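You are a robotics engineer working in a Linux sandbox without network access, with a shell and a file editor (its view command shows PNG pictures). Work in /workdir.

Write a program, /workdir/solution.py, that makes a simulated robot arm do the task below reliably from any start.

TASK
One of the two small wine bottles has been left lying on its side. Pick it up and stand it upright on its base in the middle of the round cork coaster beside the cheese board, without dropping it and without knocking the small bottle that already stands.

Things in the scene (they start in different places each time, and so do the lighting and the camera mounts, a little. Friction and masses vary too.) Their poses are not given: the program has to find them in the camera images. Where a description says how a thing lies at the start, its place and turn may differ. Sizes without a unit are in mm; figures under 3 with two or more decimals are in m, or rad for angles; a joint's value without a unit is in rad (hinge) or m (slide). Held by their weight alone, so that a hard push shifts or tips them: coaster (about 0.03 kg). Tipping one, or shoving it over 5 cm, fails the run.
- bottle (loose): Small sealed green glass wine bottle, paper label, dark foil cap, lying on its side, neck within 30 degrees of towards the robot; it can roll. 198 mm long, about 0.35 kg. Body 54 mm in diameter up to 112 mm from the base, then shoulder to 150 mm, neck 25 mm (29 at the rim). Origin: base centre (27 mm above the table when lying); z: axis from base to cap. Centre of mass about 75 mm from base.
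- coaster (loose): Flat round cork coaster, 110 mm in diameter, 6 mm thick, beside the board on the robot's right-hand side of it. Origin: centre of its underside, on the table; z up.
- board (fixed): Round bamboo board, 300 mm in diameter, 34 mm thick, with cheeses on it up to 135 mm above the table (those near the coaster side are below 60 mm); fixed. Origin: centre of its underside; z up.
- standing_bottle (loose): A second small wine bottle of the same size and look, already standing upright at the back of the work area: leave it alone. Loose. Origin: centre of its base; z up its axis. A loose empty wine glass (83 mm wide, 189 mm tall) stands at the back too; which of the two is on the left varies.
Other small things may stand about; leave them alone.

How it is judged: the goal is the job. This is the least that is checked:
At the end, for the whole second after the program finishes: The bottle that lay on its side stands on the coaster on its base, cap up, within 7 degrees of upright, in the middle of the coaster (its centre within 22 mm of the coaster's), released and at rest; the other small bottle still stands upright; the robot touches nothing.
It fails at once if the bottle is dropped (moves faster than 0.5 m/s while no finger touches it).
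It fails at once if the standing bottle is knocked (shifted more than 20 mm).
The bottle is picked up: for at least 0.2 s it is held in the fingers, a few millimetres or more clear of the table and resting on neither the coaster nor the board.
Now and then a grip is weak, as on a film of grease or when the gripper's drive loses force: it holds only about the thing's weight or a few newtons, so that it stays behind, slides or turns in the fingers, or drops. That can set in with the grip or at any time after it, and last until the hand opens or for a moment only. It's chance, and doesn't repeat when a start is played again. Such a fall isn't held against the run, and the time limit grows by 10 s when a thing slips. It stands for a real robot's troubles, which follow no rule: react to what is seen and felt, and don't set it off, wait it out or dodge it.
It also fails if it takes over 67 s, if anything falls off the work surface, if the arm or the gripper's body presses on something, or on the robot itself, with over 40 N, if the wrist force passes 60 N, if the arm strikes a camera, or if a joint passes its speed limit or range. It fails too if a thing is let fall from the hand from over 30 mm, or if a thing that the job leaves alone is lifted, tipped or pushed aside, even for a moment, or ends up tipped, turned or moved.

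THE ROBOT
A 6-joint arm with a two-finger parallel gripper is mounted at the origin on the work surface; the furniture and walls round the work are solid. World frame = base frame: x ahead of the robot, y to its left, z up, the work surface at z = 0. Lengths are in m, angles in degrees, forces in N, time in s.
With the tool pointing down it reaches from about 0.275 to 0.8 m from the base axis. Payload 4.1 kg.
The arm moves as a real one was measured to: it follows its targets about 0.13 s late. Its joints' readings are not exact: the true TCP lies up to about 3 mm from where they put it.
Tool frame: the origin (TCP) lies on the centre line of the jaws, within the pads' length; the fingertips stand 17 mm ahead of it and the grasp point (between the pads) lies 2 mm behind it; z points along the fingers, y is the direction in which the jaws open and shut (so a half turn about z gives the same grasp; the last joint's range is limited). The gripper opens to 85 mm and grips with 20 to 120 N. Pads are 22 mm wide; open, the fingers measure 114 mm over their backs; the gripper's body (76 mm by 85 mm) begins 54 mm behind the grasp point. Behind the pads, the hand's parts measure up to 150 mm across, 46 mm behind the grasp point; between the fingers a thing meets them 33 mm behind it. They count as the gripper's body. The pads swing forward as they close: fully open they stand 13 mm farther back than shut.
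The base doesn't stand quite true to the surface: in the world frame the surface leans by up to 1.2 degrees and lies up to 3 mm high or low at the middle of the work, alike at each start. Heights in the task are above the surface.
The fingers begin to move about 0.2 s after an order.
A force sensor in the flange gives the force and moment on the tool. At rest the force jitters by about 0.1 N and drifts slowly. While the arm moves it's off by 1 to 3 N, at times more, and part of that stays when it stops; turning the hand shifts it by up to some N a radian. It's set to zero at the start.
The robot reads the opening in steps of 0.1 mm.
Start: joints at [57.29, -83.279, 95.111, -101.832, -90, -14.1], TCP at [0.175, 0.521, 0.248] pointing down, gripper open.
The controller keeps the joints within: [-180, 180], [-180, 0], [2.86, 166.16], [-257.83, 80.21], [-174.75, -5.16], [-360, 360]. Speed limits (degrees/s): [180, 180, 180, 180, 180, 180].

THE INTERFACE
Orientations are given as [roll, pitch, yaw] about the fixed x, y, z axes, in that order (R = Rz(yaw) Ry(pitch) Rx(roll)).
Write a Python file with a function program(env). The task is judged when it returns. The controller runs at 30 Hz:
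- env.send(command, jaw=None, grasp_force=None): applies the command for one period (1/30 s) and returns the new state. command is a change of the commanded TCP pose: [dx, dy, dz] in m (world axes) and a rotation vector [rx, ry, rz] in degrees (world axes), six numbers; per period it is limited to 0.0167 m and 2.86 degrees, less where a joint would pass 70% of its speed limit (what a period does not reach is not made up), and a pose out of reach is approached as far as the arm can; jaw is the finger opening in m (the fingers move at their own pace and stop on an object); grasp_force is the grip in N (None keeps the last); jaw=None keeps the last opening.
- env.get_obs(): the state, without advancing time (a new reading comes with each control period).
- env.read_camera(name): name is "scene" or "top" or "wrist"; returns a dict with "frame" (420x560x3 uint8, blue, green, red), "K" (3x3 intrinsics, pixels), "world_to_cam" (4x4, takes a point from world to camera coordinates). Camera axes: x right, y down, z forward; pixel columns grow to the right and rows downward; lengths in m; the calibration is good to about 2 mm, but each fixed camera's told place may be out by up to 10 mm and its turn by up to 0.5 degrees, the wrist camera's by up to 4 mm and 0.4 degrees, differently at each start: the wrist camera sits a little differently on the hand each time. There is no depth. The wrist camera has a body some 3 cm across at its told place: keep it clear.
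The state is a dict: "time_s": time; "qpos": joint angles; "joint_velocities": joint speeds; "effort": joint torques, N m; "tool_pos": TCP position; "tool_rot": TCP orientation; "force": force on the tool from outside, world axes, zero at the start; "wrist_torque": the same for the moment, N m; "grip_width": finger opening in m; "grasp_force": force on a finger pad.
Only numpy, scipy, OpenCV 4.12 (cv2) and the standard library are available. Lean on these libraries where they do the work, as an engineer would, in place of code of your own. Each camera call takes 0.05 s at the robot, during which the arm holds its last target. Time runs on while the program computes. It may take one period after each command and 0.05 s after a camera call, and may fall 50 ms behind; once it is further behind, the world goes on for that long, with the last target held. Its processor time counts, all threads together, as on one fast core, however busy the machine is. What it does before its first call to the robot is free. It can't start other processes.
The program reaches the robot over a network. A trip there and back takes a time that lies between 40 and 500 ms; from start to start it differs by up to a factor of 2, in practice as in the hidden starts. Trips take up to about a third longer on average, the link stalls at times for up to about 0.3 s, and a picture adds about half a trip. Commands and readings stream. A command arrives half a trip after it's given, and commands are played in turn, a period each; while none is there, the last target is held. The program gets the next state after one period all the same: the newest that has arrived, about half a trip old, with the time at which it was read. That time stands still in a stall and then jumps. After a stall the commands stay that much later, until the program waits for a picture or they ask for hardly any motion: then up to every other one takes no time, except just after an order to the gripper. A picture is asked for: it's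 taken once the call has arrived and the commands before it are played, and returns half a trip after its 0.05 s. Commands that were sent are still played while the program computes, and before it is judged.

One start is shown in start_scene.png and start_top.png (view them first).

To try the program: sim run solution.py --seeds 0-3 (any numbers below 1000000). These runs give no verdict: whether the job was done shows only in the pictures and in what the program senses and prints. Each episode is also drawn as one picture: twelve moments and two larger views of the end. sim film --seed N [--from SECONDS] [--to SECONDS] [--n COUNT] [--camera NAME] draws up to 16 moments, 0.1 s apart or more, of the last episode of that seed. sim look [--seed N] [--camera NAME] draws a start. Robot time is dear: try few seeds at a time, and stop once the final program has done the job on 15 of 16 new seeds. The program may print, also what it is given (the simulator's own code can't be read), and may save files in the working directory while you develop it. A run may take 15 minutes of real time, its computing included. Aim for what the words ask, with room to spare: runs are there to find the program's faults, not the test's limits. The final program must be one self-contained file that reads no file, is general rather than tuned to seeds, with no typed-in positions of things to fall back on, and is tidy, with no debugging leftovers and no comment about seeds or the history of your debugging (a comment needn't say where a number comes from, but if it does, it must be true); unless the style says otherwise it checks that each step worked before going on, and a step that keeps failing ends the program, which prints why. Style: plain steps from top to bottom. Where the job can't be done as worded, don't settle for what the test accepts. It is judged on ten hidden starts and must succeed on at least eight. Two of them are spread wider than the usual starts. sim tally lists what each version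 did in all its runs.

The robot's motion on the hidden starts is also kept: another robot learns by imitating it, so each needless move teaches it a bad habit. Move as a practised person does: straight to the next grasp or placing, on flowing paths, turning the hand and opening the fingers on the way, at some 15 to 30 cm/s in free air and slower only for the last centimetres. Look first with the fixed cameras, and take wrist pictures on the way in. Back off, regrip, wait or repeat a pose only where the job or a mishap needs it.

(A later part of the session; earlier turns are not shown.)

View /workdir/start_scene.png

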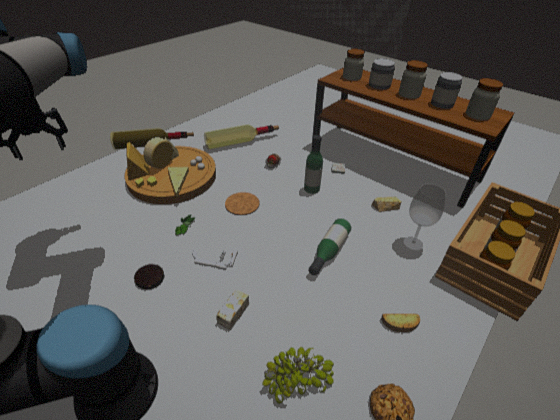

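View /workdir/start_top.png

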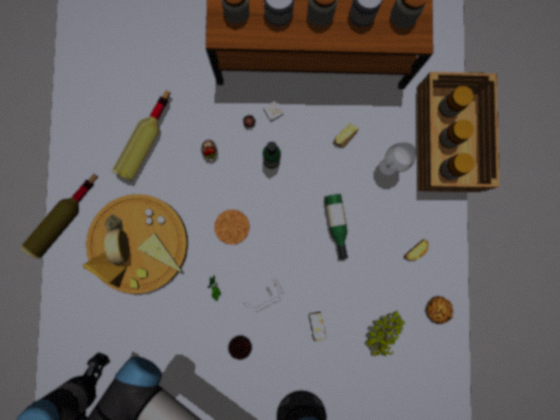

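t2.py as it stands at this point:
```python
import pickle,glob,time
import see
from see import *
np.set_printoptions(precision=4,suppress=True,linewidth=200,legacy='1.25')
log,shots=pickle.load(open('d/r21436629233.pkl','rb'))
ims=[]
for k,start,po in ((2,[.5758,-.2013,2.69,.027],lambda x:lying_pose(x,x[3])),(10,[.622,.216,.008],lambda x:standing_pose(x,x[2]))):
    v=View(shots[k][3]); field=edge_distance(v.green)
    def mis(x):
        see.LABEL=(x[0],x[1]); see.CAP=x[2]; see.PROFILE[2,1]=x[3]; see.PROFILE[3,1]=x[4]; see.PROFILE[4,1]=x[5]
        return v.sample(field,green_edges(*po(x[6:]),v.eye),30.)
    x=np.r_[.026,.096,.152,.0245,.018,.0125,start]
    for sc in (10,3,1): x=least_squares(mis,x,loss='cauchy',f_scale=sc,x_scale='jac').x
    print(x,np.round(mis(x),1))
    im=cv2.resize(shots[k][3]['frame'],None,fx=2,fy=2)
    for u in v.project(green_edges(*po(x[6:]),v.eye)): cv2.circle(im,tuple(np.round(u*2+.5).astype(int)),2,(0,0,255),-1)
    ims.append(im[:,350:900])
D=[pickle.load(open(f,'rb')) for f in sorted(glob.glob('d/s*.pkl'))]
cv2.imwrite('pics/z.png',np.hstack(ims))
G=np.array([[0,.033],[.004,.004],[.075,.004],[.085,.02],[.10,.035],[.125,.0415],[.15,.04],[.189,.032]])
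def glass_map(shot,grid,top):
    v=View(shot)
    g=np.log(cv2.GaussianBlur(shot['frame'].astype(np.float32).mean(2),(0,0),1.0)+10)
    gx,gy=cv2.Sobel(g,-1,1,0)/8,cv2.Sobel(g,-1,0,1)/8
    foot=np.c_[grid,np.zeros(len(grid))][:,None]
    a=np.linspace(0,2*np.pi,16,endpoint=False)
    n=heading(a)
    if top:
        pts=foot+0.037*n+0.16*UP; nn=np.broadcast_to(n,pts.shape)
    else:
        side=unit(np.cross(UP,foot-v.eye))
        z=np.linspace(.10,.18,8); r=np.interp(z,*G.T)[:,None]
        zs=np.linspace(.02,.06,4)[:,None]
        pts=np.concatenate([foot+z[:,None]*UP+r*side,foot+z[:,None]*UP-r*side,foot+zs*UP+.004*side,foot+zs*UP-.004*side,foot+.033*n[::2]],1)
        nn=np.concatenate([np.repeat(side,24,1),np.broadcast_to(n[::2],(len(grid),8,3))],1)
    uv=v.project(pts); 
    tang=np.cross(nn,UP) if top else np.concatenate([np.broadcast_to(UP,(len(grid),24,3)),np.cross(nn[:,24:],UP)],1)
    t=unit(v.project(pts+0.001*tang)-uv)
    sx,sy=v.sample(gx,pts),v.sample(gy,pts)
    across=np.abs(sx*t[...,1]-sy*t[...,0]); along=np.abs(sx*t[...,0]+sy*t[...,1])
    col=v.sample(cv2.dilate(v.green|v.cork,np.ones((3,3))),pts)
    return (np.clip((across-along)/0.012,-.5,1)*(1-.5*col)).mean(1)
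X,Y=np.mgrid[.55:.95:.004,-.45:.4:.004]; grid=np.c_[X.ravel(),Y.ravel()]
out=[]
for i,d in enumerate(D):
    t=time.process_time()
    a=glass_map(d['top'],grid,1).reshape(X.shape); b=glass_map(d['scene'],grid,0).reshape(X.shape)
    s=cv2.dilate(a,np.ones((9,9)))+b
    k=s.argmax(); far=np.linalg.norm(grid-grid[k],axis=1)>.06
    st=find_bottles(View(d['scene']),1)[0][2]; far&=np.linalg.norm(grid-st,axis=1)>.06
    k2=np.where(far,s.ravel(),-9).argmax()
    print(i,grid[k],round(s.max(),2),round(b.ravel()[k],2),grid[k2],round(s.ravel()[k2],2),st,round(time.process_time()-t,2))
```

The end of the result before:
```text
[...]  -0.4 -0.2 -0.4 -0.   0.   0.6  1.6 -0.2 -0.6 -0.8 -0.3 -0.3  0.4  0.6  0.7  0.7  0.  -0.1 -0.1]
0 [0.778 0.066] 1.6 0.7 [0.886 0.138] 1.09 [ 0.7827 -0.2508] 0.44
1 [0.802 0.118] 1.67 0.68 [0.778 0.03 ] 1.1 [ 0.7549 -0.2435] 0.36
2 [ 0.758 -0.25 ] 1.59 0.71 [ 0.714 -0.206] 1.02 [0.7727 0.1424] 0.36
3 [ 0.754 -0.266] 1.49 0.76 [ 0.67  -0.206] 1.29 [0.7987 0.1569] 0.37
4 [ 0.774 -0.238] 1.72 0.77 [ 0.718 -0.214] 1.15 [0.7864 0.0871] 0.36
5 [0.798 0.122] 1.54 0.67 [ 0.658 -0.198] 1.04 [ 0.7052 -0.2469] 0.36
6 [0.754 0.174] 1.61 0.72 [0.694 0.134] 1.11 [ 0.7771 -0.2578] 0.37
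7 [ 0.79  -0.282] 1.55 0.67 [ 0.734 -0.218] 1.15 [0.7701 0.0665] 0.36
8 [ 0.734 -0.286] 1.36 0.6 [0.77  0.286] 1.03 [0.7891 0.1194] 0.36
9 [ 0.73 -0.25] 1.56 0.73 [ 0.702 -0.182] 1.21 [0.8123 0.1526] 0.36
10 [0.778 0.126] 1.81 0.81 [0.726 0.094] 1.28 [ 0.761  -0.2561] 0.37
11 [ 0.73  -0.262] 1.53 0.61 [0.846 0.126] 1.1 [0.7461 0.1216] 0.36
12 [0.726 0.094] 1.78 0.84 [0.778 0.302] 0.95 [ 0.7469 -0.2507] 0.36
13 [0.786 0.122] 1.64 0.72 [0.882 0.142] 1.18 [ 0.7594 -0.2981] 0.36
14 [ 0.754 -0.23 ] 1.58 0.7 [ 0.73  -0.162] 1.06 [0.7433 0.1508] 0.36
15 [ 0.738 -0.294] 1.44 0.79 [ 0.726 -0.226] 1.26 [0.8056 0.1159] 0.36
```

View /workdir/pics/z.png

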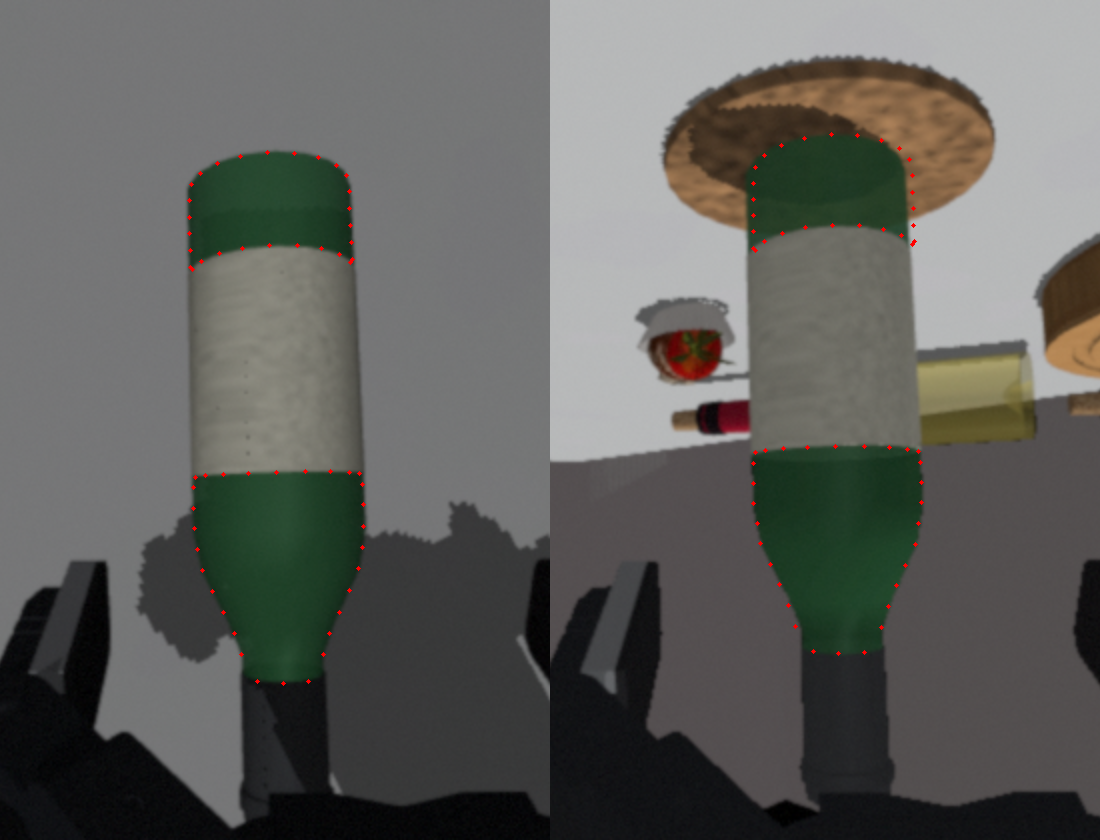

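```bash
cd /workdir; cat > solution.py <<'E'
"""Stand the lying wine bottle upright in the middle of the cork coaster.

The hand takes the bottle's body, leaning over the neck, so that one turn of the wrist
brings the bottle upright with the hand still pointing a little downwards. The fixed
cameras find things, the wrist camera aims the grasp and the placing, and the bottle is
set down by touch. The steps are in program() at the end of the file.

A bottle's pose is (base centre, unit axis); a hand's pose is (TCP position, Rotation).
"""
from collections import deque, namedtuple
from dataclasses import dataclass
from functools import cached_property

import cv2
import numpy as np
from scipy.interpolate import BSpline
from scipy.ndimage import map_coordinates
from scipy.optimize import least_squares
from scipy.spatial.transform import Rotation

UP = np.array([0.0, 0.0, 1.0])
PERIOD = 1 / 30

# The things. Places on the bottle are distances from its base.
RADIUS, LENGTH = 0.027, 0.198
LABEL, CAP = (0.029, 0.096), 0.157
BOTTLE_PROFILE = ([0, 0.112, 0.125, 0.138, 0.150, LENGTH],
                  [RADIUS, RADIUS, 0.025, 0.0188, 0.013, 0.013])
COASTER_RADIUS, COASTER_HEIGHT = 0.055, 0.006
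GLASS_RADIUS, GLASS_HEIGHT = 0.0415, 0.189
GLASS_BOWL = ([0.100, 0.125, 0.150, GLASS_HEIGHT], [0.035, GLASS_RADIUS, 0.040, 0.032])

# The grasp and the placing.
GRASP_AT = 0.090
LEAN = np.radians(25)
GRIP_FORCE = 35.0
OPEN = 0.085
STAND_OFF = 0.085
HOVER = 0.022
TRAVEL_HEIGHT = 0.23
CENTRED = 0.013
TRIES = 5

# The arm: link lengths, the joint ranges that paths keep to, and cruising speeds.
SHOULDER, UPPER_ARM, FOREARM = 0.1625, 0.425, 0.3922
WRIST_OFFSET, WRIST_LINK, TOOL = 0.1333, 0.0997, 0.256
JOINT_RANGE = np.radians([[-120, -170, 12, -250, -130, -350], [120, -10, 160, 20, -15, 350]])
SPEED, TURN_SPEED, JOINT_SPEED = 0.30, np.radians(78), np.radians(110)
RAMP = 0.4
CREEP = 0.009
# Balls (x, y, z, radius in the tool frame) round the fingers, hand, wrist and camera.
HAND_BALLS = np.array([[0, 0.048, -0.005, 0.016], [0, -0.048, -0.005, 0.016],
                       [0, 0.053, -0.048, 0.022], [0, -0.053, -0.048, 0.022],
                       [0, 0, -0.095, 0.047], [0, 0, -0.170, 0.045],
                       [0, 0, -TOOL, 0.060], [0.077, -0.021, -0.126, 0.020]])


class Mishap(Exception):
    """A step went wrong; the bottle is let go safely and taken afresh."""


class Failure(Exception):
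    """The job cannot be carried on."""


@dataclass
class Scene:
    coaster: np.ndarray       # centre of its top face
    other_bottle: np.ndarray  # centre of its base
    tall: list                # upright cylinders to keep clear of: (x, y, radius, height)


# ---------------------------------------------------------------- geometry

def unit(v):
    return v / np.linalg.norm(v, axis=-1, keepdims=True)


def dot(a, b):
    return np.sum(a * b, axis=-1, keepdims=True)


def heading(angle):
    return np.stack([np.cos(angle), np.sin(angle), np.zeros_like(angle)], axis=-1)


def grid(*ranges):
    return np.stack(np.meshgrid(*ranges), axis=-1).reshape(-1, len(ranges))


def degrees_between(a, b):
    return np.degrees(np.arccos(np.clip(a @ b, -1, 1)))


def stands(bottle):
    return bottle[1][2] > np.sqrt(0.5)


def lowest(bottle):
    """Height of the bottle's lowest point."""
    base, axis = bottle
    along, radii = np.array(BOTTLE_PROFILE)
    return np.min(base[2] + along * axis[2] - radii * np.hypot(axis[0], axis[1]))


def in_world(hand, held):
    return hand[0] + hand[1].apply(held[0]), hand[1].apply(held[1])


def in_hand(hand, bottle):
    return hand[1].inv().apply(bottle[0] - hand[0]), hand[1].inv().apply(bottle[1])


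def grasp_pose(bottle, inward):
    """The hand's pose on the bottle, coming along `inward`, camera towards the base."""
    base, axis = bottle
    inward = unit(inward - (inward @ axis) * axis)
    z = inward * np.cos(LEAN) - axis * np.sin(LEAN)
    x = -axis * np.cos(LEAN) - inward * np.sin(LEAN)
    return base + GRASP_AT * axis - 0.003 * z, Rotation.from_matrix(np.c_[x, np.cross(z, x), z])


def placing_pose(rot, held, bottle):
    """The hand's pose, turned least from `rot`, that puts the held bottle at `bottle`."""
    rot = Rotation.align_vectors(bottle[1], rot.apply(held[1]))[0] * rot
    return bottle[0] - rot.apply(held[0]), rot


def backed_off(hand, distance):
    return hand[0] - distance * hand[1].apply(UP), hand[1]


GOOD_HOLD = in_hand(grasp_pose((np.zeros(3), UP), heading(0.0)), (np.zeros(3), UP))


# ---------------------------------------------------------------- seeing

class View:
    """A calibrated picture, with masks for bottle green, cork and dark things."""

    def __init__(self, shot):
        self.K, self.world_to_cam = shot["K"], shot["world_to_cam"]
        self.eye = np.linalg.inv(self.world_to_cam)[:3, 3]
        self.image = cv2.GaussianBlur(shot["frame"], (0, 0), 0.8).astype(np.float32)
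        pixels = self.image[::6, ::6].reshape(-1, 3)
        grey = pixels[np.ptp(pixels, axis=1) < 0.25 * pixels.max(axis=1)]
        table = np.median(grey[grey[:, 1] >= np.percentile(grey[:, 1], 60)], axis=0)
        b, g, r = cv2.split(self.image / table)
        self.green = np.uint8((g - np.maximum(r, b)) / (g + 0.1) > 0.14)
        self.cork = np.uint8(((r - b) / (r + 0.1) > 0.25) & (r > 1.08 * g))
        self.dark = np.uint8(np.maximum(g, r) < 0.62) & (1 - self.green)

    @cached_property
    def green_edge_distance(self):
        inside = cv2.distanceTransform(self.green, cv2.DIST_L2, 5)
        outside = np.minimum(cv2.distanceTransform(1 - self.green, cv2.DIST_L2, 5), 999)
        return cv2.GaussianBlur(outside - inside + self.green - np.float32(0.5), (0, 0), 1.0)

    def project(self, points):
        p = (points @ self.world_to_cam[:3, :3].T + self.world_to_cam[:3, 3]) @ self.K.T
        return p[..., :2] / np.maximum(p[..., 2:], 1e-3)

    def on_level(self, pixels, z):
        """Where the pixels' rays meet the level plane at height z."""
        rays = np.c_[pixels, np.ones(len(pixels))] @ np.linalg.inv(self.K).T
        rays = rays @ self.world_to_cam[:3, :3]
        return self.eye + rays * ((z - self.eye[2]) / rays[:, 2:])

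    def sample(self, image, points, outside=0.0):
        uv = self.project(points)
        return map_coordinates(image, [uv[..., 1], uv[..., 0]], output=float, order=1, cval=outside)

    def pixel_size(self, point):
        return np.linalg.norm(point - self.eye) / self.K[0, 0]


def soften(misfit, scale):
    """Residuals whose squares follow Cauchy's loss, so that hidden edges count little."""
    return np.sign(misfit) * scale * np.sqrt(np.log1p((misfit / scale) ** 2))


def green_edges(bases, axes, eye):
    """For each pose, points on the visible borders of the bottle's two green bands."""
    along = dot(eye - bases, axes)
    front = eye - bases - along * axes
    gap = np.linalg.norm(front, axis=1, keepdims=True)
    front = front / gap
    s = np.r_[np.linspace(0.003, LABEL[0] - 0.003, 5), np.linspace(LABEL[1] + 0.003, 0.147, 9)]
    r = np.interp(s, *BOTTLE_PROFILE)
    slope = (np.interp(s + 0.002, *BOTTLE_PROFILE) - r) / 0.002
    flank = np.arccos(np.clip((r + slope * (along - s)) / gap, -1, 1))
    arc = np.linspace(-0.85, 0.85, 9) * np.arccos(np.minimum(RADIUS / gap, 1))
    s = np.r_[s, s, np.repeat([0, *LABEL], 9), [CAP] * 3][:, None]
    angle = np.hstack([flank, -flank, arc + np.pi * (along < 0), arc, arc, arc[:, 2:7:2]])[..., None]
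    outward = np.cos(angle) * front[:, None] + np.sin(angle) * np.cross(axes, front)[:, None]
    return bases[:, None] + s * axes[:, None] + np.interp(s, *BOTTLE_PROFILE) * outward


def fit_bottle(view, bottle, across, spread, starts):
    """Fit the bottle's green edges; return its pose and the share of edges matched.

    The five unknowns are shifts along `across`, sideways and along the axis, and tilts
    towards `across` and sideways. `spread` says how far each is expected to go, and the
    fit begins at the best of `starts`.
    """
    base, axis = bottle
    across = unit(across - (across @ axis) * axis)
    frame = np.array([across, np.cross(axis, across), axis])
    middle = base + GRASP_AT * axis
    pixel = view.pixel_size(middle)

    def poses(x):
        axes = unit(axis + np.tan(x[:, 3:]) @ frame[:2])
        return middle + x[:, :3] @ frame - GRASP_AT * axes, axes

    def misfit(x, scale):
        edges = green_edges(*poses(x), view.eye)
        return view.sample(view.green_edge_distance, edges, outside=3 * scale)

    def residuals(x, scale):
        return np.hstack([soften(misfit(x, scale), scale), 2 * x / spread])

    def jacobian(x, scale):
        steps = np.array([1e-4, 1e-4, 1e-4, 1e-3, 1e-3])
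        r = residuals(np.vstack([x, x + np.diag(steps)]), scale)
        return (r[1:] - r[0]).T / steps

    scales = np.maximum(np.array([0.004, 0.001]) / pixel, [2.0, 1.0])
    x = starts[np.argmin(np.sum(residuals(starts, scales[0]) ** 2, axis=1))]
    for scale in scales:
        x = least_squares(lambda x, scale: residuals(x[None], scale)[0], x, jacobian, args=(scale,),
                          method="lm", x_scale="jac", ftol=1e-3, max_nfev=15).x
    bases, axes = poses(x[None])
    return (bases[0], axes[0]), np.mean(np.abs(misfit(x[None], scale)) < 1.5 * scale)


def fit_resting_bottle(view, bottle):
    """Refine the pose of a bottle that lies or stands near the given pose."""
    base, axis = bottle
    shifts = np.linspace(-0.024, 0.024, 9)
    if stands(bottle):
        level = np.r_[base[:2], np.clip(base[2], 0, COASTER_HEIGHT)]
        return fit_bottle(view, (level, UP), heading(0.0), [0.05, 0.05, 0.003, 0.03, 0.03],
                          grid(shifts, shifts, [0], [0], [0]))
    level = np.r_[base[:2], RADIUS], unit(np.r_[axis[:2], 0])
    return fit_bottle(view, level, UP, [0.003, 0.05, 0.05, 0.01, 0.3],
                      grid([0], shifts, shifts, [0], [-0.12, 0, 0.12]))


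def likeness(view, bases, axes):
    """How well each pose shows green, label, green and dark cap in turn (at most 1)."""
    def share(mask, start, end):
        s = np.linspace(start, end, 5)[:, None]
        centres = bases[:, None] + s * axes[:, None]
        front = view.eye - centres
        front = unit(front - dot(front, axes[:, None]) * axes[:, None])
        return view.sample(mask, centres + np.interp(s, *BOTTLE_PROFILE) * front).mean(axis=1)

    return (share(view.green, 0.004, 0.025) - share(view.green, 0.035, 0.090)
            + share(view.green, 0.102, 0.147) + share(view.dark, 0.163, 0.192)) / 3


def search_bottle(view, upright, other=None):
    """The best lying or standing bottle in the picture, apart from `other`: (pose, match)."""
    _, _, stats, blobs = cv2.connectedComponentsWithStats(view.green)
    blobs = blobs[1:][stats[1:, cv2.CC_STAT_AREA] > 25]
    if other is not None:
        taken = view.project(other + np.linspace(0, CAP, 9)[:, None] * UP)
        gaps = np.linalg.norm(blobs[:, None] - taken, axis=2).min(axis=1)
        blobs = blobs[gaps * view.pixel_size(other) > 1.3 * RADIUS]
    best = None, 0.0
    for band in (0.120, 0.015):
        for spot in view.on_level(blobs, band if upright else RADIUS):
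            if upright:
                shifts = np.linspace(-0.03, 0.03, 9)
                bases = np.r_[spot[:2], 0] + grid(shifts, shifts, [0])
                axes = np.tile(UP, (len(bases), 1))
            else:
                axes = heading(np.radians(np.arange(0.0, 360, 4)))
                bases = spot - band * axes
            score = likeness(view, bases, axes)
            if score.max() > 0.62:
                found = fit_resting_bottle(view, (bases[score.argmax()], axes[score.argmax()]))
                best = max(best, found, key=lambda f: f[1])
                if best[1] > 0.85:
                    return best
    return best


def see_bottle(view, scene, guess):
    """The pose of the bottle to be moved, or None if the picture does not show it well."""
    bottle, match = fit_resting_bottle(view, guess)
    if match < 0.7:
        found = [search_bottle(view, upright, scene.other_bottle) for upright in (False, True)]
        bottle, match = max([(bottle, match), *found], key=lambda f: f[1])
    return bottle if match > 0.55 else None


def see_held_bottle(view, hand):
    """The bottle's pose in the tool frame, or None if it is not between the fingers."""
    starts = grid(np.linspace(-0.014, 0.014, 5), [0], np.arange(-0.07, 0.031, 0.007),
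                  np.linspace(-0.6, 0.6, 13), [0])
    bottle, match = fit_bottle(view, in_world(hand, GOOD_HOLD), hand[1].apply(UP),
                               [0.01, 0.004, 0.05, 0.3, 0.02], starts)
    return in_hand(hand, bottle) if match > 0.35 else None


def fit_coaster(view, guess):
    """The centre of the coaster's top face near `guess`, and the share of its rim seen."""
    outlines = cv2.findContours(view.cork, cv2.RETR_EXTERNAL, cv2.CHAIN_APPROX_NONE)[0]
    pixels = np.vstack([np.zeros((0, 2), int), *(o[:, 0] for o in outlines)])
    hidden = cv2.dilate(view.green, np.ones((9, 9), np.uint8))
    hidden[[0, -1], :] = hidden[:, [0, -1]] = 1
    pixels = pixels[hidden[pixels[:, 1], pixels[:, 0]] == 0]
    pixels = pixels[np.linalg.norm(view.on_level(pixels, guess[2]) - guess, axis=1) < 0.11]
    if len(pixels) < 30:
        return guess, 0.0
    pixels = pixels[::1 + len(pixels) // 300]
    pixel = view.pixel_size(guess)
    tolerance = max(0.0015, pixel)

    def misfit(centres, z):
        faces = [view.on_level(pixels, z - depth)[:, :2] for depth in (0, COASTER_HEIGHT)]
        radii = np.min([np.linalg.norm(f - centres[..., None, :], axis=-1) for f in faces], axis=0)
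        return radii + 0.5 * pixel - COASTER_RADIUS

    shifts = np.linspace(-0.048, 0.048, 17)
    starts = guess[:2] + grid(shifts, shifts)
    x = np.r_[starts[np.argmax(np.sum(np.abs(misfit(starts, guess[2])) < 0.005, axis=1))], guess[2]]
    for scale in (3 * tolerance, tolerance):
        x = least_squares(lambda x: np.r_[soften(misfit(x[:2], x[2]), scale),
                                          (x[2] - guess[2]) * pixel / 0.001],
                          x, method="lm", ftol=1e-3, max_nfev=40).x
    rim = view.on_level(pixels, x[2])[np.abs(misfit(x[:2], x[2])) < 1.5 * tolerance] - x
    return x, len(np.unique(np.degrees(np.arctan2(rim[:, 1], rim[:, 0])) // 10)) / 36


def search_coaster(view):
    """The cork blob that best fits the coaster: (centre, share of the rim seen)."""
    _, _, stats, blobs = cv2.connectedComponentsWithStats(view.cork)
    best = None, 0.0
    for spot, area in zip(view.on_level(blobs, COASTER_HEIGHT), stats[:, cv2.CC_STAT_AREA]):
        if 0.4 < area * view.pixel_size(spot) ** 2 / (np.pi * COASTER_RADIUS ** 2) < 1.8:
            best = max(best, fit_coaster(view, spot), key=lambda f: f[1])
    return best


def outline_strength(view, points, tangents):
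    """For each row of points, how clearly a colourless edge runs along the tangents."""
    shade = np.log(view.image.mean(axis=2) + 10)
    gx, gy = (view.sample(cv2.Sobel(shade, -1, *order) / 8, points) for order in ((1, 0), (0, 1)))
    t = unit(view.project(points + 0.001 * tangents) - view.project(points))
    edge = np.abs(gx * t[..., 1] - gy * t[..., 0]) - np.abs(gx * t[..., 0] + gy * t[..., 1])
    coloured = view.sample(cv2.dilate(view.green | view.cork, np.ones((3, 3), np.uint8)), points)
    return np.mean(np.clip(edge / 0.012, -0.5, 1) * (1 - 0.5 * coloured), axis=1)


def search_glass(top, side, other_bottle):
    """The likeliest place of the wine glass, in the row of the standing bottle."""
    feet = other_bottle * [1, 1, 0] + grid(np.arange(-0.16, 0.16, 0.005), np.arange(-0.6, 0.6, 0.005), [0])
    feet = feet[(np.linalg.norm(feet - other_bottle, axis=1) > 0.07)
                & (np.abs(feet[:, 1]) < 0.45)][:, None]
    heights = np.r_[np.linspace(0.02, 0.06, 4), np.linspace(0.10, 0.18, 8)][:, None]
    radii = np.where(heights < 0.08, 0.004, np.interp(heights, *GLASS_BOWL))
    flank = radii * unit(np.cross(UP, feet - side.eye))
    outline = np.concatenate([flank + heights * UP, -flank + heights * UP], axis=1)
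    score = outline_strength(side, feet + outline, UP)
    likely = np.argsort(-score)[:60]
    feet, score = feet[likely], score[likely]
    ring = heading(np.linspace(0, 2 * np.pi, 16, endpoint=False))
    score += 0.5 * outline_strength(side, feet + 0.033 * ring, np.cross(ring, UP))
    shifts = np.linspace(-0.016, 0.016, 9)
    bowls = (feet + grid(shifts, shifts, [0.16])).reshape(-1, 1, 3) + 0.037 * ring
    score += 1.5 * outline_strength(top, bowls, np.cross(ring, UP)).reshape(len(feet), -1).max(axis=1)
    return feet[score.argmax(), 0]


# ---------------------------------------------------------------- moving

Path = namedtuple("Path", "pos rot joints wrists lengths")


def joint_angles(pos, rot):
    """The arm's joint angles along a path, and the centres of its first two wrist joints."""
    x, z = rot.apply([1, 0, 0]), rot.apply(UP)
    centre = pos - TOOL * z
    q1 = np.arctan2(centre[:, 1], centre[:, 0])
    q1 -= np.arcsin(np.minimum(WRIST_OFFSET / np.hypot(centre[:, 0], centre[:, 1]), 1))
    ahead, left = heading(q1), heading(q1 + np.pi / 2)
    link = unit(np.cross(z, left))
    wrist = centre - WRIST_LINK * link
    reach, rise = dot(wrist, ahead)[:, 0], wrist[:, 2] - SHOULDER
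    q3 = np.arccos(np.clip((reach ** 2 + rise ** 2 - UPPER_ARM ** 2 - FOREARM ** 2)
                           / (2 * UPPER_ARM * FOREARM), -1, 1))
    q2 = -np.arctan2(rise, reach) - np.arctan2(FOREARM * np.sin(q3), UPPER_ARM + FOREARM * np.cos(q3))
    q4 = -np.arctan2(link[:, 2], dot(link, ahead)[:, 0]) - np.pi / 2 - q2 - q3
    q5 = -np.arccos(dot(z, left)[:, 0])
    q6 = np.unwrap(np.arctan2(dot(x, np.cross(z, link)), dot(x, link))[:, 0])
    return np.c_[q1, q2, q3, q4, q5, q6], np.stack([wrist, wrist - WRIST_OFFSET * left], axis=1)


def clearance(path, tall, held):
    """The least gap to the tall things, and the least height of the wrist and camera."""
    balls = HAND_BALLS
    if held is not None:
        along = np.linspace(0.015, LENGTH - 0.01, 6)
        balls = np.r_[balls, np.c_[held[0] + along[:, None] * held[1], np.interp(along, *BOTTLE_PROFILE)]]
    centres = path.pos[:, None] + np.einsum("nij,bj->nbi", path.rot.as_matrix(), balls[:, :3])
    centres = np.concatenate([path.wrists, centres], axis=1)
    radii = np.r_[0.06, 0.06, balls[:, 3]]
    gaps = [np.hypot(np.maximum(np.linalg.norm(centres[..., :2] - (x, y), axis=2) - radius, 0),
                     np.maximum(centres[..., 2] - height, 0)) - radii for x, y, radius, height in tall]
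    return np.min(gaps), np.min((centres[..., 2] - radii)[:, [0, 1, 8, 9]])


def path_cost(path, tall, held=None):
    """Seconds at cruising speed, plus penalties for tight spots; infinite if it can't be done."""
    gap, height = clearance(path, tall, held)
    margin = np.min(np.minimum(path.joints - JOINT_RANGE[0], JOINT_RANGE[1] - path.joints))
    if gap < -0.005 or height < 0.02 or margin < 0:
        return np.inf
    return (path.lengths[-1] + 40 * max(0.06 - gap, 0) + 40 * max(0.06 - height, 0)
            + 4 * max(0.25 - margin, 0))


class Arm:
    """The robot: its commanded pose, its recent readings and its basic moves."""

    def __init__(self, env):
        self.env = env
        self.state = env.get_obs()
        self.readings = deque([self.state], maxlen=18)
        self.pose = self.home = self.measured_pose()
        tool_to_world = np.eye(4)
        tool_to_world[:3, :3], tool_to_world[:3, 3] = self.pose[1].as_matrix(), self.pose[0]
        self.tool_to_cam = env.read_camera("wrist")["world_to_cam"] @ tool_to_world

    def measured_pose(self):
        return (np.array(self.state["tool_pos"]),
                Rotation.from_euler("xyz", self.state["tool_rot"], degrees=True))

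    def look(self, camera):
        return View(self.env.read_camera(camera))

    def pose_in(self, wrist_view):
        """The hand's pose at the moment of a wrist picture."""
        tool_to_world = np.linalg.inv(wrist_view.world_to_cam) @ self.tool_to_cam
        return tool_to_world[:3, 3], Rotation.from_matrix(tool_to_world[:3, :3])

    def step(self, pose, **grip):
        turn = (pose[1] * self.pose[1].inv()).as_rotvec(degrees=True)
        self.state = self.env.send(np.r_[pose[0] - self.pose[0], turn], **grip)
        self.pose = pose
        if self.state["time_s"] > self.readings[-1]["time_s"]:
            self.readings.append(self.state)

    def wait(self, seconds, until=lambda: False):
        """Hold still until the condition is met (True) or the time is over (False)."""
        for _ in range(round(seconds / PERIOD)):
            self.step(self.pose)
            if until():
                return True
        return False

    def path(self, goal, via=()):
        """A smooth path to `goal`, drawn towards the (position, share of the turn) in `via`."""
        pos, rot = self.pose
        points = np.array([np.r_[p, share] for p, share in [(pos, 0), *via, (goal[0], 1)]])
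        degree = min(2, len(points) - 1)
        knots = np.r_[[0] * degree, np.linspace(0, 1, len(points) - degree + 1), [1] * degree]
        curve = BSpline(knots, points, degree)(np.linspace(0, 1, 100))
        turn = (goal[1] * rot.inv()).as_rotvec()
        rots = Rotation.from_rotvec(curve[:, 3:] * turn) * rot
        joints, wrists = joint_angles(curve[:, :3], rots)
        joints[:, 5] += 2 * np.pi * np.round((np.radians(self.state["qpos"][5]) - joints[0, 5]) / (2 * np.pi))
        steps = np.diff(curve, axis=0)
        seconds = np.linalg.norm([np.linalg.norm(steps[:, :3], axis=1) / SPEED,
                                  np.abs(steps[:, 3]) * np.linalg.norm(turn) / TURN_SPEED,
                                  np.abs(np.diff(joints, axis=0)).max(axis=1) / JOINT_SPEED], 6, axis=0)
        return Path(curve[:, :3], rots, joints, wrists, np.r_[0, np.cumsum(seconds + 1e-7)])

    def follow(self, path, pace=1.0, start=0.0, end=0.0, stop=lambda: False):
        """Run the path at shares of the cruising speed; False if `stop` or a bump ends it early."""
        s = path.lengths
        paces = np.minimum(pace, np.sqrt(np.minimum(start ** 2 + 2 * s / RAMP, end ** 2 + 2 * (s[-1] - s) / RAMP)))
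        times = np.r_[0, np.cumsum(2 * np.diff(s) / (paces[1:] + paces[:-1]))]
        turns = (path.rot * path.rot[0].inv()).as_rotvec()
        self.readings = deque([self.state], maxlen=self.readings.maxlen)
        for t in np.linspace(0, times[-1], int(times[-1] / PERIOD) + 2)[1:]:
            x = np.array([np.interp(t, times, column) for column in np.c_[path.pos, turns].T])
            self.step((x[:3], Rotation.from_rotvec(x[3:]) * path.rot[0]))
            if np.linalg.norm(self.state["force"] - self.readings[0]["force"]) > 16:
                self.give_way()
                return False
            if stop():
                return False
        return True

    def give_way(self):
        """Take the target back to where the hand was when it last felt something."""
        path = self.path(self.measured_pose())
        count = int(path.lengths[-1] / PERIOD) + 1
        for i in np.linspace(0, len(path.pos) - 1, count + 1).astype(int)[1:]:
            self.step((path.pos[i], path.rot[int(i)]))

    def upward_push(self, state, rest):
        """The upward force at the fingers since `rest`, read mainly from the steadier moment."""
        lever = np.cross(0.22 * self.pose[1].apply(UP), UP)
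        force, moment = state["force"] - rest["force"], state["wrist_torque"] - rest["wrist_torque"]
        return (0.003 * force[2] + lever @ moment) / (0.003 + lever @ lever)

    def sudden_push(self):
        """How far the upward force has just risen above its recent trend."""
        if len(self.readings) < self.readings.maxlen:
            return 0.0
        times = np.array([r["time_s"] for r in self.readings]) - self.state["time_s"]
        push = np.array([self.upward_push(r, self.state) for r in self.readings])
        return np.min(push[-2:] - np.polyval(np.polyfit(times[:-6], push[:-6], 1), times[-2:]))

    def grips_firmly(self):
        return abs(self.state["grip_width"] - 2 * RADIUS) < 0.004 and self.state["grasp_force"] > 0.6 * GRIP_FORCE

    def close_hand(self):
        self.step(self.pose, jaw=0.0, grasp_force=GRIP_FORCE)
        return self.wait(1.5, until=self.grips_firmly)

    def open_hand(self):
        self.step(self.pose, jaw=OPEN)
        if not self.wait(2.5, until=lambda: self.state["grip_width"] > 0.07):
            raise Failure("the hand does not open")


# ---------------------------------------------------------------- the steps

def survey(arm):
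    """Find the lying bottle, the coaster and the tall things with the fixed cameras."""
    for _ in range(3):
        top, side = arm.look("top"), arm.look("scene")
        other, other_match = search_bottle(side, upright=True)
        if other_match < 0.3:
            missing = "the standing bottle"
            continue
        other = other[0]
        bottle, match = search_bottle(top, False, other)
        if match < 0.55:
            bottle, match = search_bottle(side, False, other)
        coaster, rim = search_coaster(top)
        if rim < 0.6:
            coaster, rim = search_coaster(side)
        if match < 0.55 or rim < 0.6:
            missing = "the lying bottle" if match < 0.55 else "the coaster"
            continue
        glass = search_glass(top, side, other)
        coaster[2] = COASTER_HEIGHT
        return bottle, Scene(coaster, other, [(*other[:2], RADIUS, LENGTH), (*glass[:2], GLASS_RADIUS, GLASS_HEIGHT)])
    raise Failure(f"the cameras do not show {missing}")


def sides_to_stand(spot):
    """Level directions in which the hand may point at a bottle that stands at `spot`."""
    return heading(np.arctan2(spot[1], spot[0]) + np.radians(np.arange(-15.0, 61, 7.5)))


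def free_paths(arm, goal):
    """Ways for the empty hand to reach `goal`, passing high over the table if it is far."""
    here, there = arm.pose[0], goal[0]
    if np.linalg.norm(here - there) < 0.12 and (goal[1] * arm.pose[1].inv()).magnitude() < 1.0:
        yield arm.path(goal)
    for height in (TRAVEL_HEIGHT, TRAVEL_HEIGHT + 0.12):
        rise = [(np.r_[here[:2], height], 0)] if here[2] < height else []
        yield arm.path(goal, [*rise, (np.r_[there[:2], max(height, there[2])], 0.9)])


def approach(arm, scene, bottle):
    """Bring the open hand to just short of the bottle; return the side it comes from."""
    tall, options = scene.tall, []
    if stands(bottle):
        tall = [*tall, (*bottle[0][:2], RADIUS, LENGTH)]
    for inward in sides_to_stand(bottle[0]) if stands(bottle) else [-UP]:
        grasp = grasp_pose(bottle, inward)
        cramped = path_cost(arm.path(grasp)._replace(lengths=[0]), scene.tall) if stands(bottle) else 0
        for path in free_paths(arm, backed_off(grasp, STAND_OFF)):
            options.append((path_cost(path, tall) + cramped, path, inward))
    cost, path, inward = min(options, key=lambda option: option[0])
    if np.isinf(cost):
        raise Failure("there is no clear way to the bottle")
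    if not arm.follow(path, end=0.25):
        raise Mishap("the hand met something on its way to the bottle")
    return inward


def pick(arm, scene, bottle):
    """Aim with the wrist camera and grip the bottle; return the pose it was seen in."""
    for _ in range(3):
        inward = approach(arm, scene, bottle)
        expected, bottle = bottle, see_bottle(arm.look("wrist"), scene, bottle)
        if bottle is None:
            raise Mishap("the bottle is not where it was expected")
        if np.linalg.norm(bottle[0] - expected[0]) < 0.04 and degrees_between(bottle[1], expected[1]) < 15:
            break
    else:
        raise Mishap("the bottle keeps moving")
    grasp = grasp_pose((bottle[0], UP) if stands(bottle) else bottle, inward)
    if not arm.follow(arm.path(grasp, [(backed_off(grasp, 0.055)[0], 1)]), pace=0.5, start=0.25):
        raise Mishap("the hand met something beside the bottle")
    if not arm.close_hand():
        raise Mishap("the fingers have no firm grip on the bottle")
    return bottle


def carrying_path(arm, scene, held):
    """The best path that turns the held bottle upright and brings it over the coaster."""
    here = arm.pose[0]
    bottle = in_world(arm.pose, held)
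    hover = scene.coaster + HOVER * UP, UP
    if np.linalg.norm(bottle[0] - hover[0]) < 0.06 and bottle[1][2] > 0.8 and lowest(bottle) > 0.015:
        paths = [arm.path(placing_pose(arm.pose[1], held, hover))]
    else:
        paths = []
        lifted = here + max((0.035 if stands(bottle) else 0.07) - lowest(bottle), 0) * UP
        for inward in sides_to_stand(scene.coaster):
            goal = placing_pose(grasp_pose(hover, inward)[1], held, hover)
            above = goal[0] + 0.018 * UP
            for bow in (0.0, 0.05, 0.10):
                middle = (lifted + above) / 2
                middle = np.r_[middle[:2] - bow * unit(middle[:2]), above[2] + 0.005]
                paths.append(arm.path(goal, [(lifted, 0), (middle, 0.5), (above, 1)]))
    costs = [path_cost(path, scene.tall, held) for path in paths]
    if np.isinf(min(costs)):
        raise Mishap("there is no clear way to the coaster with this hold")
    return paths[np.argmin(costs)]


def carry(arm, scene):
    """Bring the bottle upright over the coaster; return how it sits in the hand there."""
    held = GOOD_HOLD
    for _ in range(4):
        airborne = arm.state["time_s"] + 1.2

        def slips():
            return not arm.grips_firmly() or (arm.state["time_s"] > airborne and arm.sudden_push() > 2.5)

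        if not arm.follow(carrying_path(arm, scene, held), end=0.1, stop=slips):
            print("felt the bottle slip or touch something")
            arm.wait(0.3)
        view = arm.look("wrist")
        hand = arm.pose_in(view)
        held = see_held_bottle(view, hand)
        if held is None or arm.state["grip_width"] < 0.02:
            raise Mishap("the bottle has left the fingers")
        base, axis = bottle = in_world(hand, held)
        if stands(bottle) and np.linalg.norm((base - scene.coaster)[:2]) < 0.06:
            coaster, rim = fit_coaster(view, scene.coaster)
            if rim > 0.15:
                scene.coaster = coaster
            elif not update_coaster(arm, scene):
                print("the coaster is hidden; going by where it was last seen")
            if (degrees_between(axis, UP) < 5 and base[2] > scene.coaster[2] + 0.005
                    and np.linalg.norm((base - scene.coaster)[:2]) < 0.03):
                return held
        if not arm.grips_firmly() or lowest(bottle) < 0.012:
            raise Mishap("the bottle has slipped in the fingers")
    raise Mishap("the bottle keeps shifting in the fingers")


def update_coaster(arm, scene):
    """Look for the coaster again with the top camera, as a fallen bottle can shove it."""
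    coaster, rim = fit_coaster(arm.look("top"), scene.coaster)
    if rim > 0.3 and np.linalg.norm((coaster - scene.coaster)[:2]) > 0.02:
        scene.coaster = np.r_[coaster[:2], COASTER_HEIGHT]
    return rim > 0.3


def set_down(arm, held, target):
    """Lower the held bottle to the pose `target`, the last bit by touch; True if it was felt."""
    pos, rot = placing_pose(arm.pose[1], held, target)
    near = pos + 0.004 * UP
    over = np.r_[near[:2], max((arm.pose[0][2] + near[2]) / 2, near[2])]
    rest = arm.state

    def touches():
        return arm.upward_push(arm.state, rest) > 2.5

    turning = (rot * arm.pose[1].inv()).magnitude() > 0.1
    if not arm.follow(arm.path((near, rot), [(over, 1)]), pace=0.25, end=CREEP / SPEED,
                      stop=lambda: not turning and touches()):
        arm.give_way()
        return False
    if turning:
        arm.wait(0.3)
        rest = arm.state
    for _ in range(round(0.014 / CREEP / PERIOD)):
        arm.step((arm.pose[0] - CREEP * PERIOD * UP, rot))
        if touches():
            arm.give_way()
            return True
    return False


def rescue(arm, bottle):
    """If the bottle is still in the fingers, bring it to rest where it is; return its likely pose."""
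    for _ in range(3):
        arm.wait(0.2)
        view = arm.look("wrist")
        hand = arm.pose_in(view)
        held = see_held_bottle(view, hand)
        if held is None or not 0.02 < arm.state["grip_width"] < 0.06:
            break
        base, axis = bottle = in_world(hand, held)
        if stands(bottle):
            target = np.r_[base[:2], np.clip(lowest(bottle), 0, COASTER_HEIGHT)], UP
        else:
            target = np.r_[base[:2], RADIUS], unit(np.r_[axis[:2], 0])
        if lowest(bottle) < 0.008 and degrees_between(axis, target[1]) < 8:
            break
        bottle = target
        set_down(arm, held, target)
    return bottle


def let_go(arm):
    """Open the hand and draw it back along the fingers."""
    arm.open_hand()
    pos, rot = backed_off(arm.pose, STAND_OFF)
    path = arm.path((pos, rot))
    if np.any(path.joints[-1] > JOINT_RANGE[1]) or pos[2] < arm.pose[0][2]:
        path = arm.path((backed_off(arm.pose, 0.05)[0] + 0.06 * UP, rot))
    if pos[2] < TRAVEL_HEIGHT and not arm.follow(path, pace=0.7):
        raise Failure("the hand is caught on something")


def is_placed(bottle, scene):
    return degrees_between(bottle[1], UP) < 5 and np.linalg.norm((bottle[0] - scene.coaster)[:2]) < CENTRED


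def locate(arm, scene, guess):
    """Find the bottle once it is at rest, moving the arm out of the picture if need be."""
    for cameras in (("wrist", "top", "scene"), ("top", "scene")):
        for camera in cameras:
            before = None
            for _ in range(12):
                view = arm.look(camera)
                bottle = see_bottle(view, scene, guess)
                if bottle is None:
                    break
                if camera == "wrist" and stands(bottle):
                    coaster, rim = fit_coaster(view, scene.coaster)
                    if rim > 0.3:
                        scene.coaster = coaster
                    if is_placed(bottle, scene):
                        return bottle
                if before is not None and np.linalg.norm(bottle[0] - before[0]) < 0.003:
                    return bottle
                before = guess = bottle
                arm.wait(0.2)
        if "wrist" in cameras:
            arm.follow(min(free_paths(arm, arm.home), key=lambda path: path_cost(path, scene.tall)))
    raise Failure("the cameras do not show the bottle at rest")


def program(env):
    arm = Arm(env)
    try:
        bottle, scene = survey(arm)
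        for attempt in range(TRIES):
            try:
                seen = pick(arm, scene, bottle)
                if attempt == 0 and np.linalg.norm(seen[0] - bottle[0]) < 0.03:
                    # The fixed camera is out by about as much at the coaster as at the bottle.
                    scene.coaster[:2] += (seen[0] - bottle[0] + GRASP_AT * (seen[1] - bottle[1]))[:2]
                bottle = seen
                held = carry(arm, scene)
                bottle = scene.coaster, UP
                if not set_down(arm, held, bottle):
                    raise Mishap("the coaster was not felt where it was seen")
            except Mishap as mishap:
                print(f"try {attempt + 1}: {mishap}")
                bottle = rescue(arm, bottle)
            let_go(arm)
            bottle = locate(arm, scene, bottle)
            if is_placed(bottle, scene):
                off = 1000 * np.linalg.norm((bottle[0] - scene.coaster)[:2])
                print(f"done: the bottle stands {off:.0f} mm from the middle of the coaster")
                return
        raise Failure(f"the bottle is not on the coaster after {TRIES} tries")
    except Failure as failure:
        print(f"stopped: {failure}")
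E
cat > t3.py <<'E'
import pickle,glob,time
from solution import *
import solution as S
np.set_printoptions(precision=3,suppress=True,linewidth=200,legacy='1.25')
D=[pickle.load(open(f,'rb')) for f in sorted(glob.glob('d/s*.pkl'))]
class E:
    def __init__(s,d): s.d=d
    def get_obs(s): return s.d['obs']
    def read_camera(s,n): return s.d[n]
log,shots=pickle.load(open('d/r21436629233.pkl','rb'))
o=[l[3] for l in log]
q,_=joint_angles(np.array([x['tool_pos'] for x in o]),Rotation.from_euler('xyz',[x['tool_rot'] for x in o],degrees=True))
print('ik err',np.abs(np.degrees(q)-[x['qpos'] for x in o]).max(0))
for i,d in enumerate(D):
    a=Arm(E(d)); t=time.process_time(); b,sc=survey(a); t1=time.process_time()
    g=grasp_pose(b,-UP); ps=list(free_paths(a,backed_off(g,STAND_OFF))); c=[path_cost(p,sc.tall) for p in ps]
    a.pose=g; t2=time.process_time(); p=carrying_path(a,sc,GOOD_HOLD); t3=time.process_time()
    z=p.rot[-1].apply(UP)
    low=[lowest(in_world((p.pos[k],p.rot[k]),GOOD_HOLD)) for k in range(10,100,15)]
    print(i,b[0],sc.coaster,np.array(sc.tall)[:,:2].ravel(),'%.2f %.2f'%(t1-t,t3-t2),np.array(c),'az %.0f len %.1f'%(np.degrees(np.arctan2(z[1],z[0])),p.lengths[-1]),np.array(clearance(p,sc.tall,GOOD_HOLD)),np.degrees(p.joints[-1]).round(),np.array(low))
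a=Arm(E(D[0])); b,sc=survey(a)
for k,(n,i,ob,sh) in enumerate(shots):
    if n!='wrist': continue
    t=time.process_time(); v=View(sh); h=a.pose_in(v)
    if k<3: print(k,fit_resting_bottle(v,b),search_bottle(v,False),time.process_time()-t)
    elif k<10:
        H=see_held_bottle(v,h); print(k,H,GOOD_HOLD,degrees_between(H[1],GOOD_HOLD[1]),in_world(h,H),fit_coaster(v,sc.coaster),time.process_time()-t)
    else: print(k,fit_resting_bottle(v,(sc.coaster,UP)),search_bottle(v,True),search_bottle(v,False),fit_coaster(v,sc.coaster),time.process_time()-t)
out=[]
for x in o[205:292]:
    a.state=x; a.pose=a.measured_pose()
    if x['time_s']>a.readings[-1]['time_s']: a.readings.append(x)
    out.append(a.sudden_push())
print(np.round(out,1))
E
OMP_NUM_THREADS=1 python t3.py
```

```text
ik err [0.154 0.077 0.133 0.103 0.107 0.187]
0 [ 0.648 -0.239  0.027] [0.628 0.215 0.006] [ 0.784 -0.251  0.779  0.064] 0.20 0.03 [2.761 3.19 ] az 56 len 2.0 [0.069 0.083] [ -13.  -57.  121. -191.  -32.  131.] [0.035 0.062 0.06  0.051 0.043 0.039]
1 [ 0.555 -0.208  0.027] [0.564 0.244 0.006] [ 0.757 -0.243  0.792  0.112] 0.17 0.03 [2.603 3.043] az 61 len 2.0 [0.147 0.083] [ -12.  -62.  130. -190.  -30.  126.] [0.035 0.063 0.06  0.051 0.043 0.038]
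2 [ 0.673 -0.231  0.027] [0.45  0.189 0.006] [ 0.774  0.143  0.749 -0.252] 0.18 0.03 [2.827 3.253] az 83 len 1.8 [0.025 0.083] [ -24.  -81.  131. -108.  -30.   54.] [0.035 0.061 0.058 0.05  0.043 0.039]
3 [0.674 0.039 0.027] [0.513 0.159 0.006] [ 0.8    0.158  0.74  -0.267] 0.17 0.03 [2.422 2.873] az 77 len 2.1 [0.132 0.083] [ -25.  -75.  126. -116.  -28.   62.] [0.036 0.067 0.066 0.054 0.044 0.038]
4 [ 0.622 -0.1    0.027] [0.566 0.131 0.006] [ 0.788  0.088  0.773 -0.237] 0.18 0.03 [2.364 2.818] az 73 len 1.7 [0.137 0.083] [ -26.  -70.  121. -122.  -26.   70.] [0.035 0.062 0.059 0.05  0.043 0.039]
5 [ 0.658 -0.172  0.027] [0.482 0.198 0.006] [ 0.707 -0.247  0.802  0.123] 0.17 0.03 [2.583 3.022] az 82 len 1.6 [0.049 0.083] [ -22.  -77.  128. -113.  -28.   60.] [0.035 0.06  0.058 0.049 0.043 0.039]
6 [ 0.619 -0.142  0.027] [0.636 0.232 0.006] [ 0.779 -0.258  0.759  0.177] 0.17 0.03 [2.631 3.07 ] az 5 len 2.4 [0.065 0.077] [  11.  -53.  123. -224.  -95. -178.] [0.038 0.073 0.075 0.059 0.044 0.038]
7 [ 0.67  -0.084  0.027] [0.5   0.211 0.006] [ 0.772  0.067  0.767 -0.283] 0.19 0.03 [2.369 2.821] az 83 len 1.6 [0.121 0.083] [ -19.  -75.  125. -117.  -28.   63.] [0.035 0.06  0.058 0.049 0.043 0.039]
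8 [ 0.636 -0.048  0.027] [0.538 0.152 0.006] [ 0.791  0.12   0.736 -0.285] 0.19 0.03 [2.376 2.83 ] az 76 len 1.8 [0.161 0.083] [ -25.  -73.  123. -119.  -27.   66.] [0.036 0.063 0.061 0.051 0.043 0.038]
9 [ 0.594 -0.275  0.027] [0.552 0.156 0.006] [ 0.815  0.154  0.725 -0.246] 0.20 0.03 [2.743 3.171] az 76 len 1.6 [0.075 0.083] [ -24.  -71.  122. -121.  -27.   68.] [0.035 0.06  0.057 0.049 0.043 0.039]
10 [ 0.601 -0.18   0.027] [0.64  0.266 0.006] [ 0.763 -0.256  0.758  0.114] 0.16 0.03 [2.765 3.195] az 60 len 2.4 [0.063 0.083] [  -8.  -55.  116. -190.  -33.  134.] [0.036 0.066 0.065 0.053 0.044 0.038]
11 [ 0.518 -0.147  0.027] [0.476 0.17  0.006] [ 0.748  0.123  0.728 -0.262] 0.17 0.03 [2.289 2.743] az 80 len 1.5 [0.18  0.083] [ -26.  -79.  130. -111.  -29.   57.] [0.035 0.06  0.057 0.049 0.043 0.039]
12 [0.575 0.046 0.027] [0.449 0.191 0.006] [ 0.749 -0.251  0.744  0.104] 0.16 0.03 [1.968 2.452] az 83 len 1.7 [0.124 0.083] [ -24.  -81.  131. -108.  -30.   54.] [0.035 0.062 0.06  0.05  0.043 0.039]
13 [0.711 0.001 0.027] [0.504 0.161 0.006] [ 0.761 -0.298  0.786  0.127] 0.17 0.03 [2.311 2.769] az 78 len 1.7 [0.085 0.083] [ -25.  -76.  127. -115.  -28.   61.] [0.035 0.062 0.06  0.051 0.043 0.039]
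14 [ 0.597 -0.034  0.027] [0.53  0.262 0.006] [ 0.745  0.152  0.755 -0.228] 0.18 0.03 [2.471 2.919] az 11 len 2.2 [0.147 0.077] [  15.  -58.  137. -234.  -93. -179.] [0.037 0.07  0.069 0.056 0.044 0.038]
15 [ 0.604 -0.051  0.027] [0.511 0.139 0.006] [ 0.808  0.117  0.738 -0.293] 0.18 0.03 [2.155 2.614] az 75 len 1.5 [0.196 0.083] [ -28.  -76.  127. -115.  -28.   61.] [0.035 0.06  0.057 0.049 0.043 0.039]
1 ((array([ 0.644, -0.234,  0.027]), array([-0.9  ,  0.436, -0.003])), 1.0) ((array([ 0.644, -0.234,  0.027]), array([-0.9  ,  0.436, -0.003])), 1.0) 0.026752010000000048
2 ((array([ 0.644, -0.234,  0.027]), array([-0.9  ,  0.436, -0.004])), 1.0) ((array([ 0.644, -0.234,  0.027]), array([-0.9  ,  0.436, -0.003])), 1.0) 0.02375355999999984
3 (array([0.082, 0.   , 0.041]), array([-0.906, -0.   , -0.423])) (array([0.082, 0.   , 0.041]), array([-0.906,  0.   , -0.423])) 0.0 (array([ 0.643, -0.234,  0.027]), array([-0.9  ,  0.437,  0.   ])) (array([0.628, 0.215, 0.006]), 0.0) 0.019570899999999725
4 (array([0.082, 0.   , 0.041]), array([-0.906, -0.   , -0.423])) (array([0.082, 0.   , 0.041]), array([-0.906,  0.   , -0.423])) 0.0 (array([ 0.643, -0.234,  0.027]), array([-0.9  ,  0.436, -0.001])) (array([0.628, 0.215, 0.006]), 0.0) 0.020039890000000504
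5 (array([0.082, 0.   , 0.041]), array([-0.906, -0.   , -0.423])) (array([0.082, 0.   , 0.041]), array([-0.906,  0.   , -0.423])) 8.537736462515939e-07 (array([0.624, 0.216, 0.035]), array([0.001, 0.007, 1.   ])) (array([0.623, 0.218, 0.005]), 0.4166666666666667) 0.02708235999999964
6 (array([0.082, 0.   , 0.041]), array([-0.906, -0.   , -0.423])) (array([0.082, 0.   , 0.041]), array([-0.906,  0.   , -0.423])) 8.537736462515939e-07 (array([0.624, 0.218, 0.031]), array([0.001, 0.   , 1.   ])) (array([0.623, 0.218, 0.005]), 0.4444444444444444) 0.0251913100000003
9 (array([0.082, 0.   , 0.041]), array([-0.906, -0.   , -0.423])) (array([0.082, 0.   , 0.041]), array([-0.906,  0.   , -0.423])) 8.537736462515939e-07 (array([0.624, 0.218, 0.008]), array([-0.003, -0.   ,  1.   ])) (array([0.623, 0.218, 0.006]), 0.6111111111111112) 0.03105064000000013
10 ((array([0.623, 0.218, 0.006]), array([-0.015,  0.019,  1.   ])), 1.0) ((array([0.623, 0.218, 0.006]), array([-0.014,  0.02 ,  1.   ])), 1.0) (None, 0.0) (array([0.625, 0.22 , 0.005]), 0.7777777777777778) 0.04140182999999986
[ 0.   0.   0.   0.   0.   0.   0.   0.   0.   0.   0.   0.   0.   0.   0.   0.  -2.8  6.5  6.9  6.9  5.9  5.1  2.4  2.3  1.5  1.   0.3 -0.  -0.9 -1.3 -1.3 -0.7 -0.5 -0.4 -0.8 -0.8 -1.3 -1.7 -2.1
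 -1.4 -2.  -1.8 -1.4 -0.7 -0.2 -0.2 -0.2 -0.3 -0.1  0.9 -0.2 -0.2 -0.6 -0.5 -0.6 -1.  -0.3  0.1  0.3  0.2  0.3  0.  -0.1  0.2  0.1  0.1 -0.2 -0.4 -0.4 -0.   0.1  0.2  0.3  0.4  0.4  0.3  0.1  0.2
  0.4  0.4  0.3  0.3  0.5  0.4  0.3  0.4  0.3]
```

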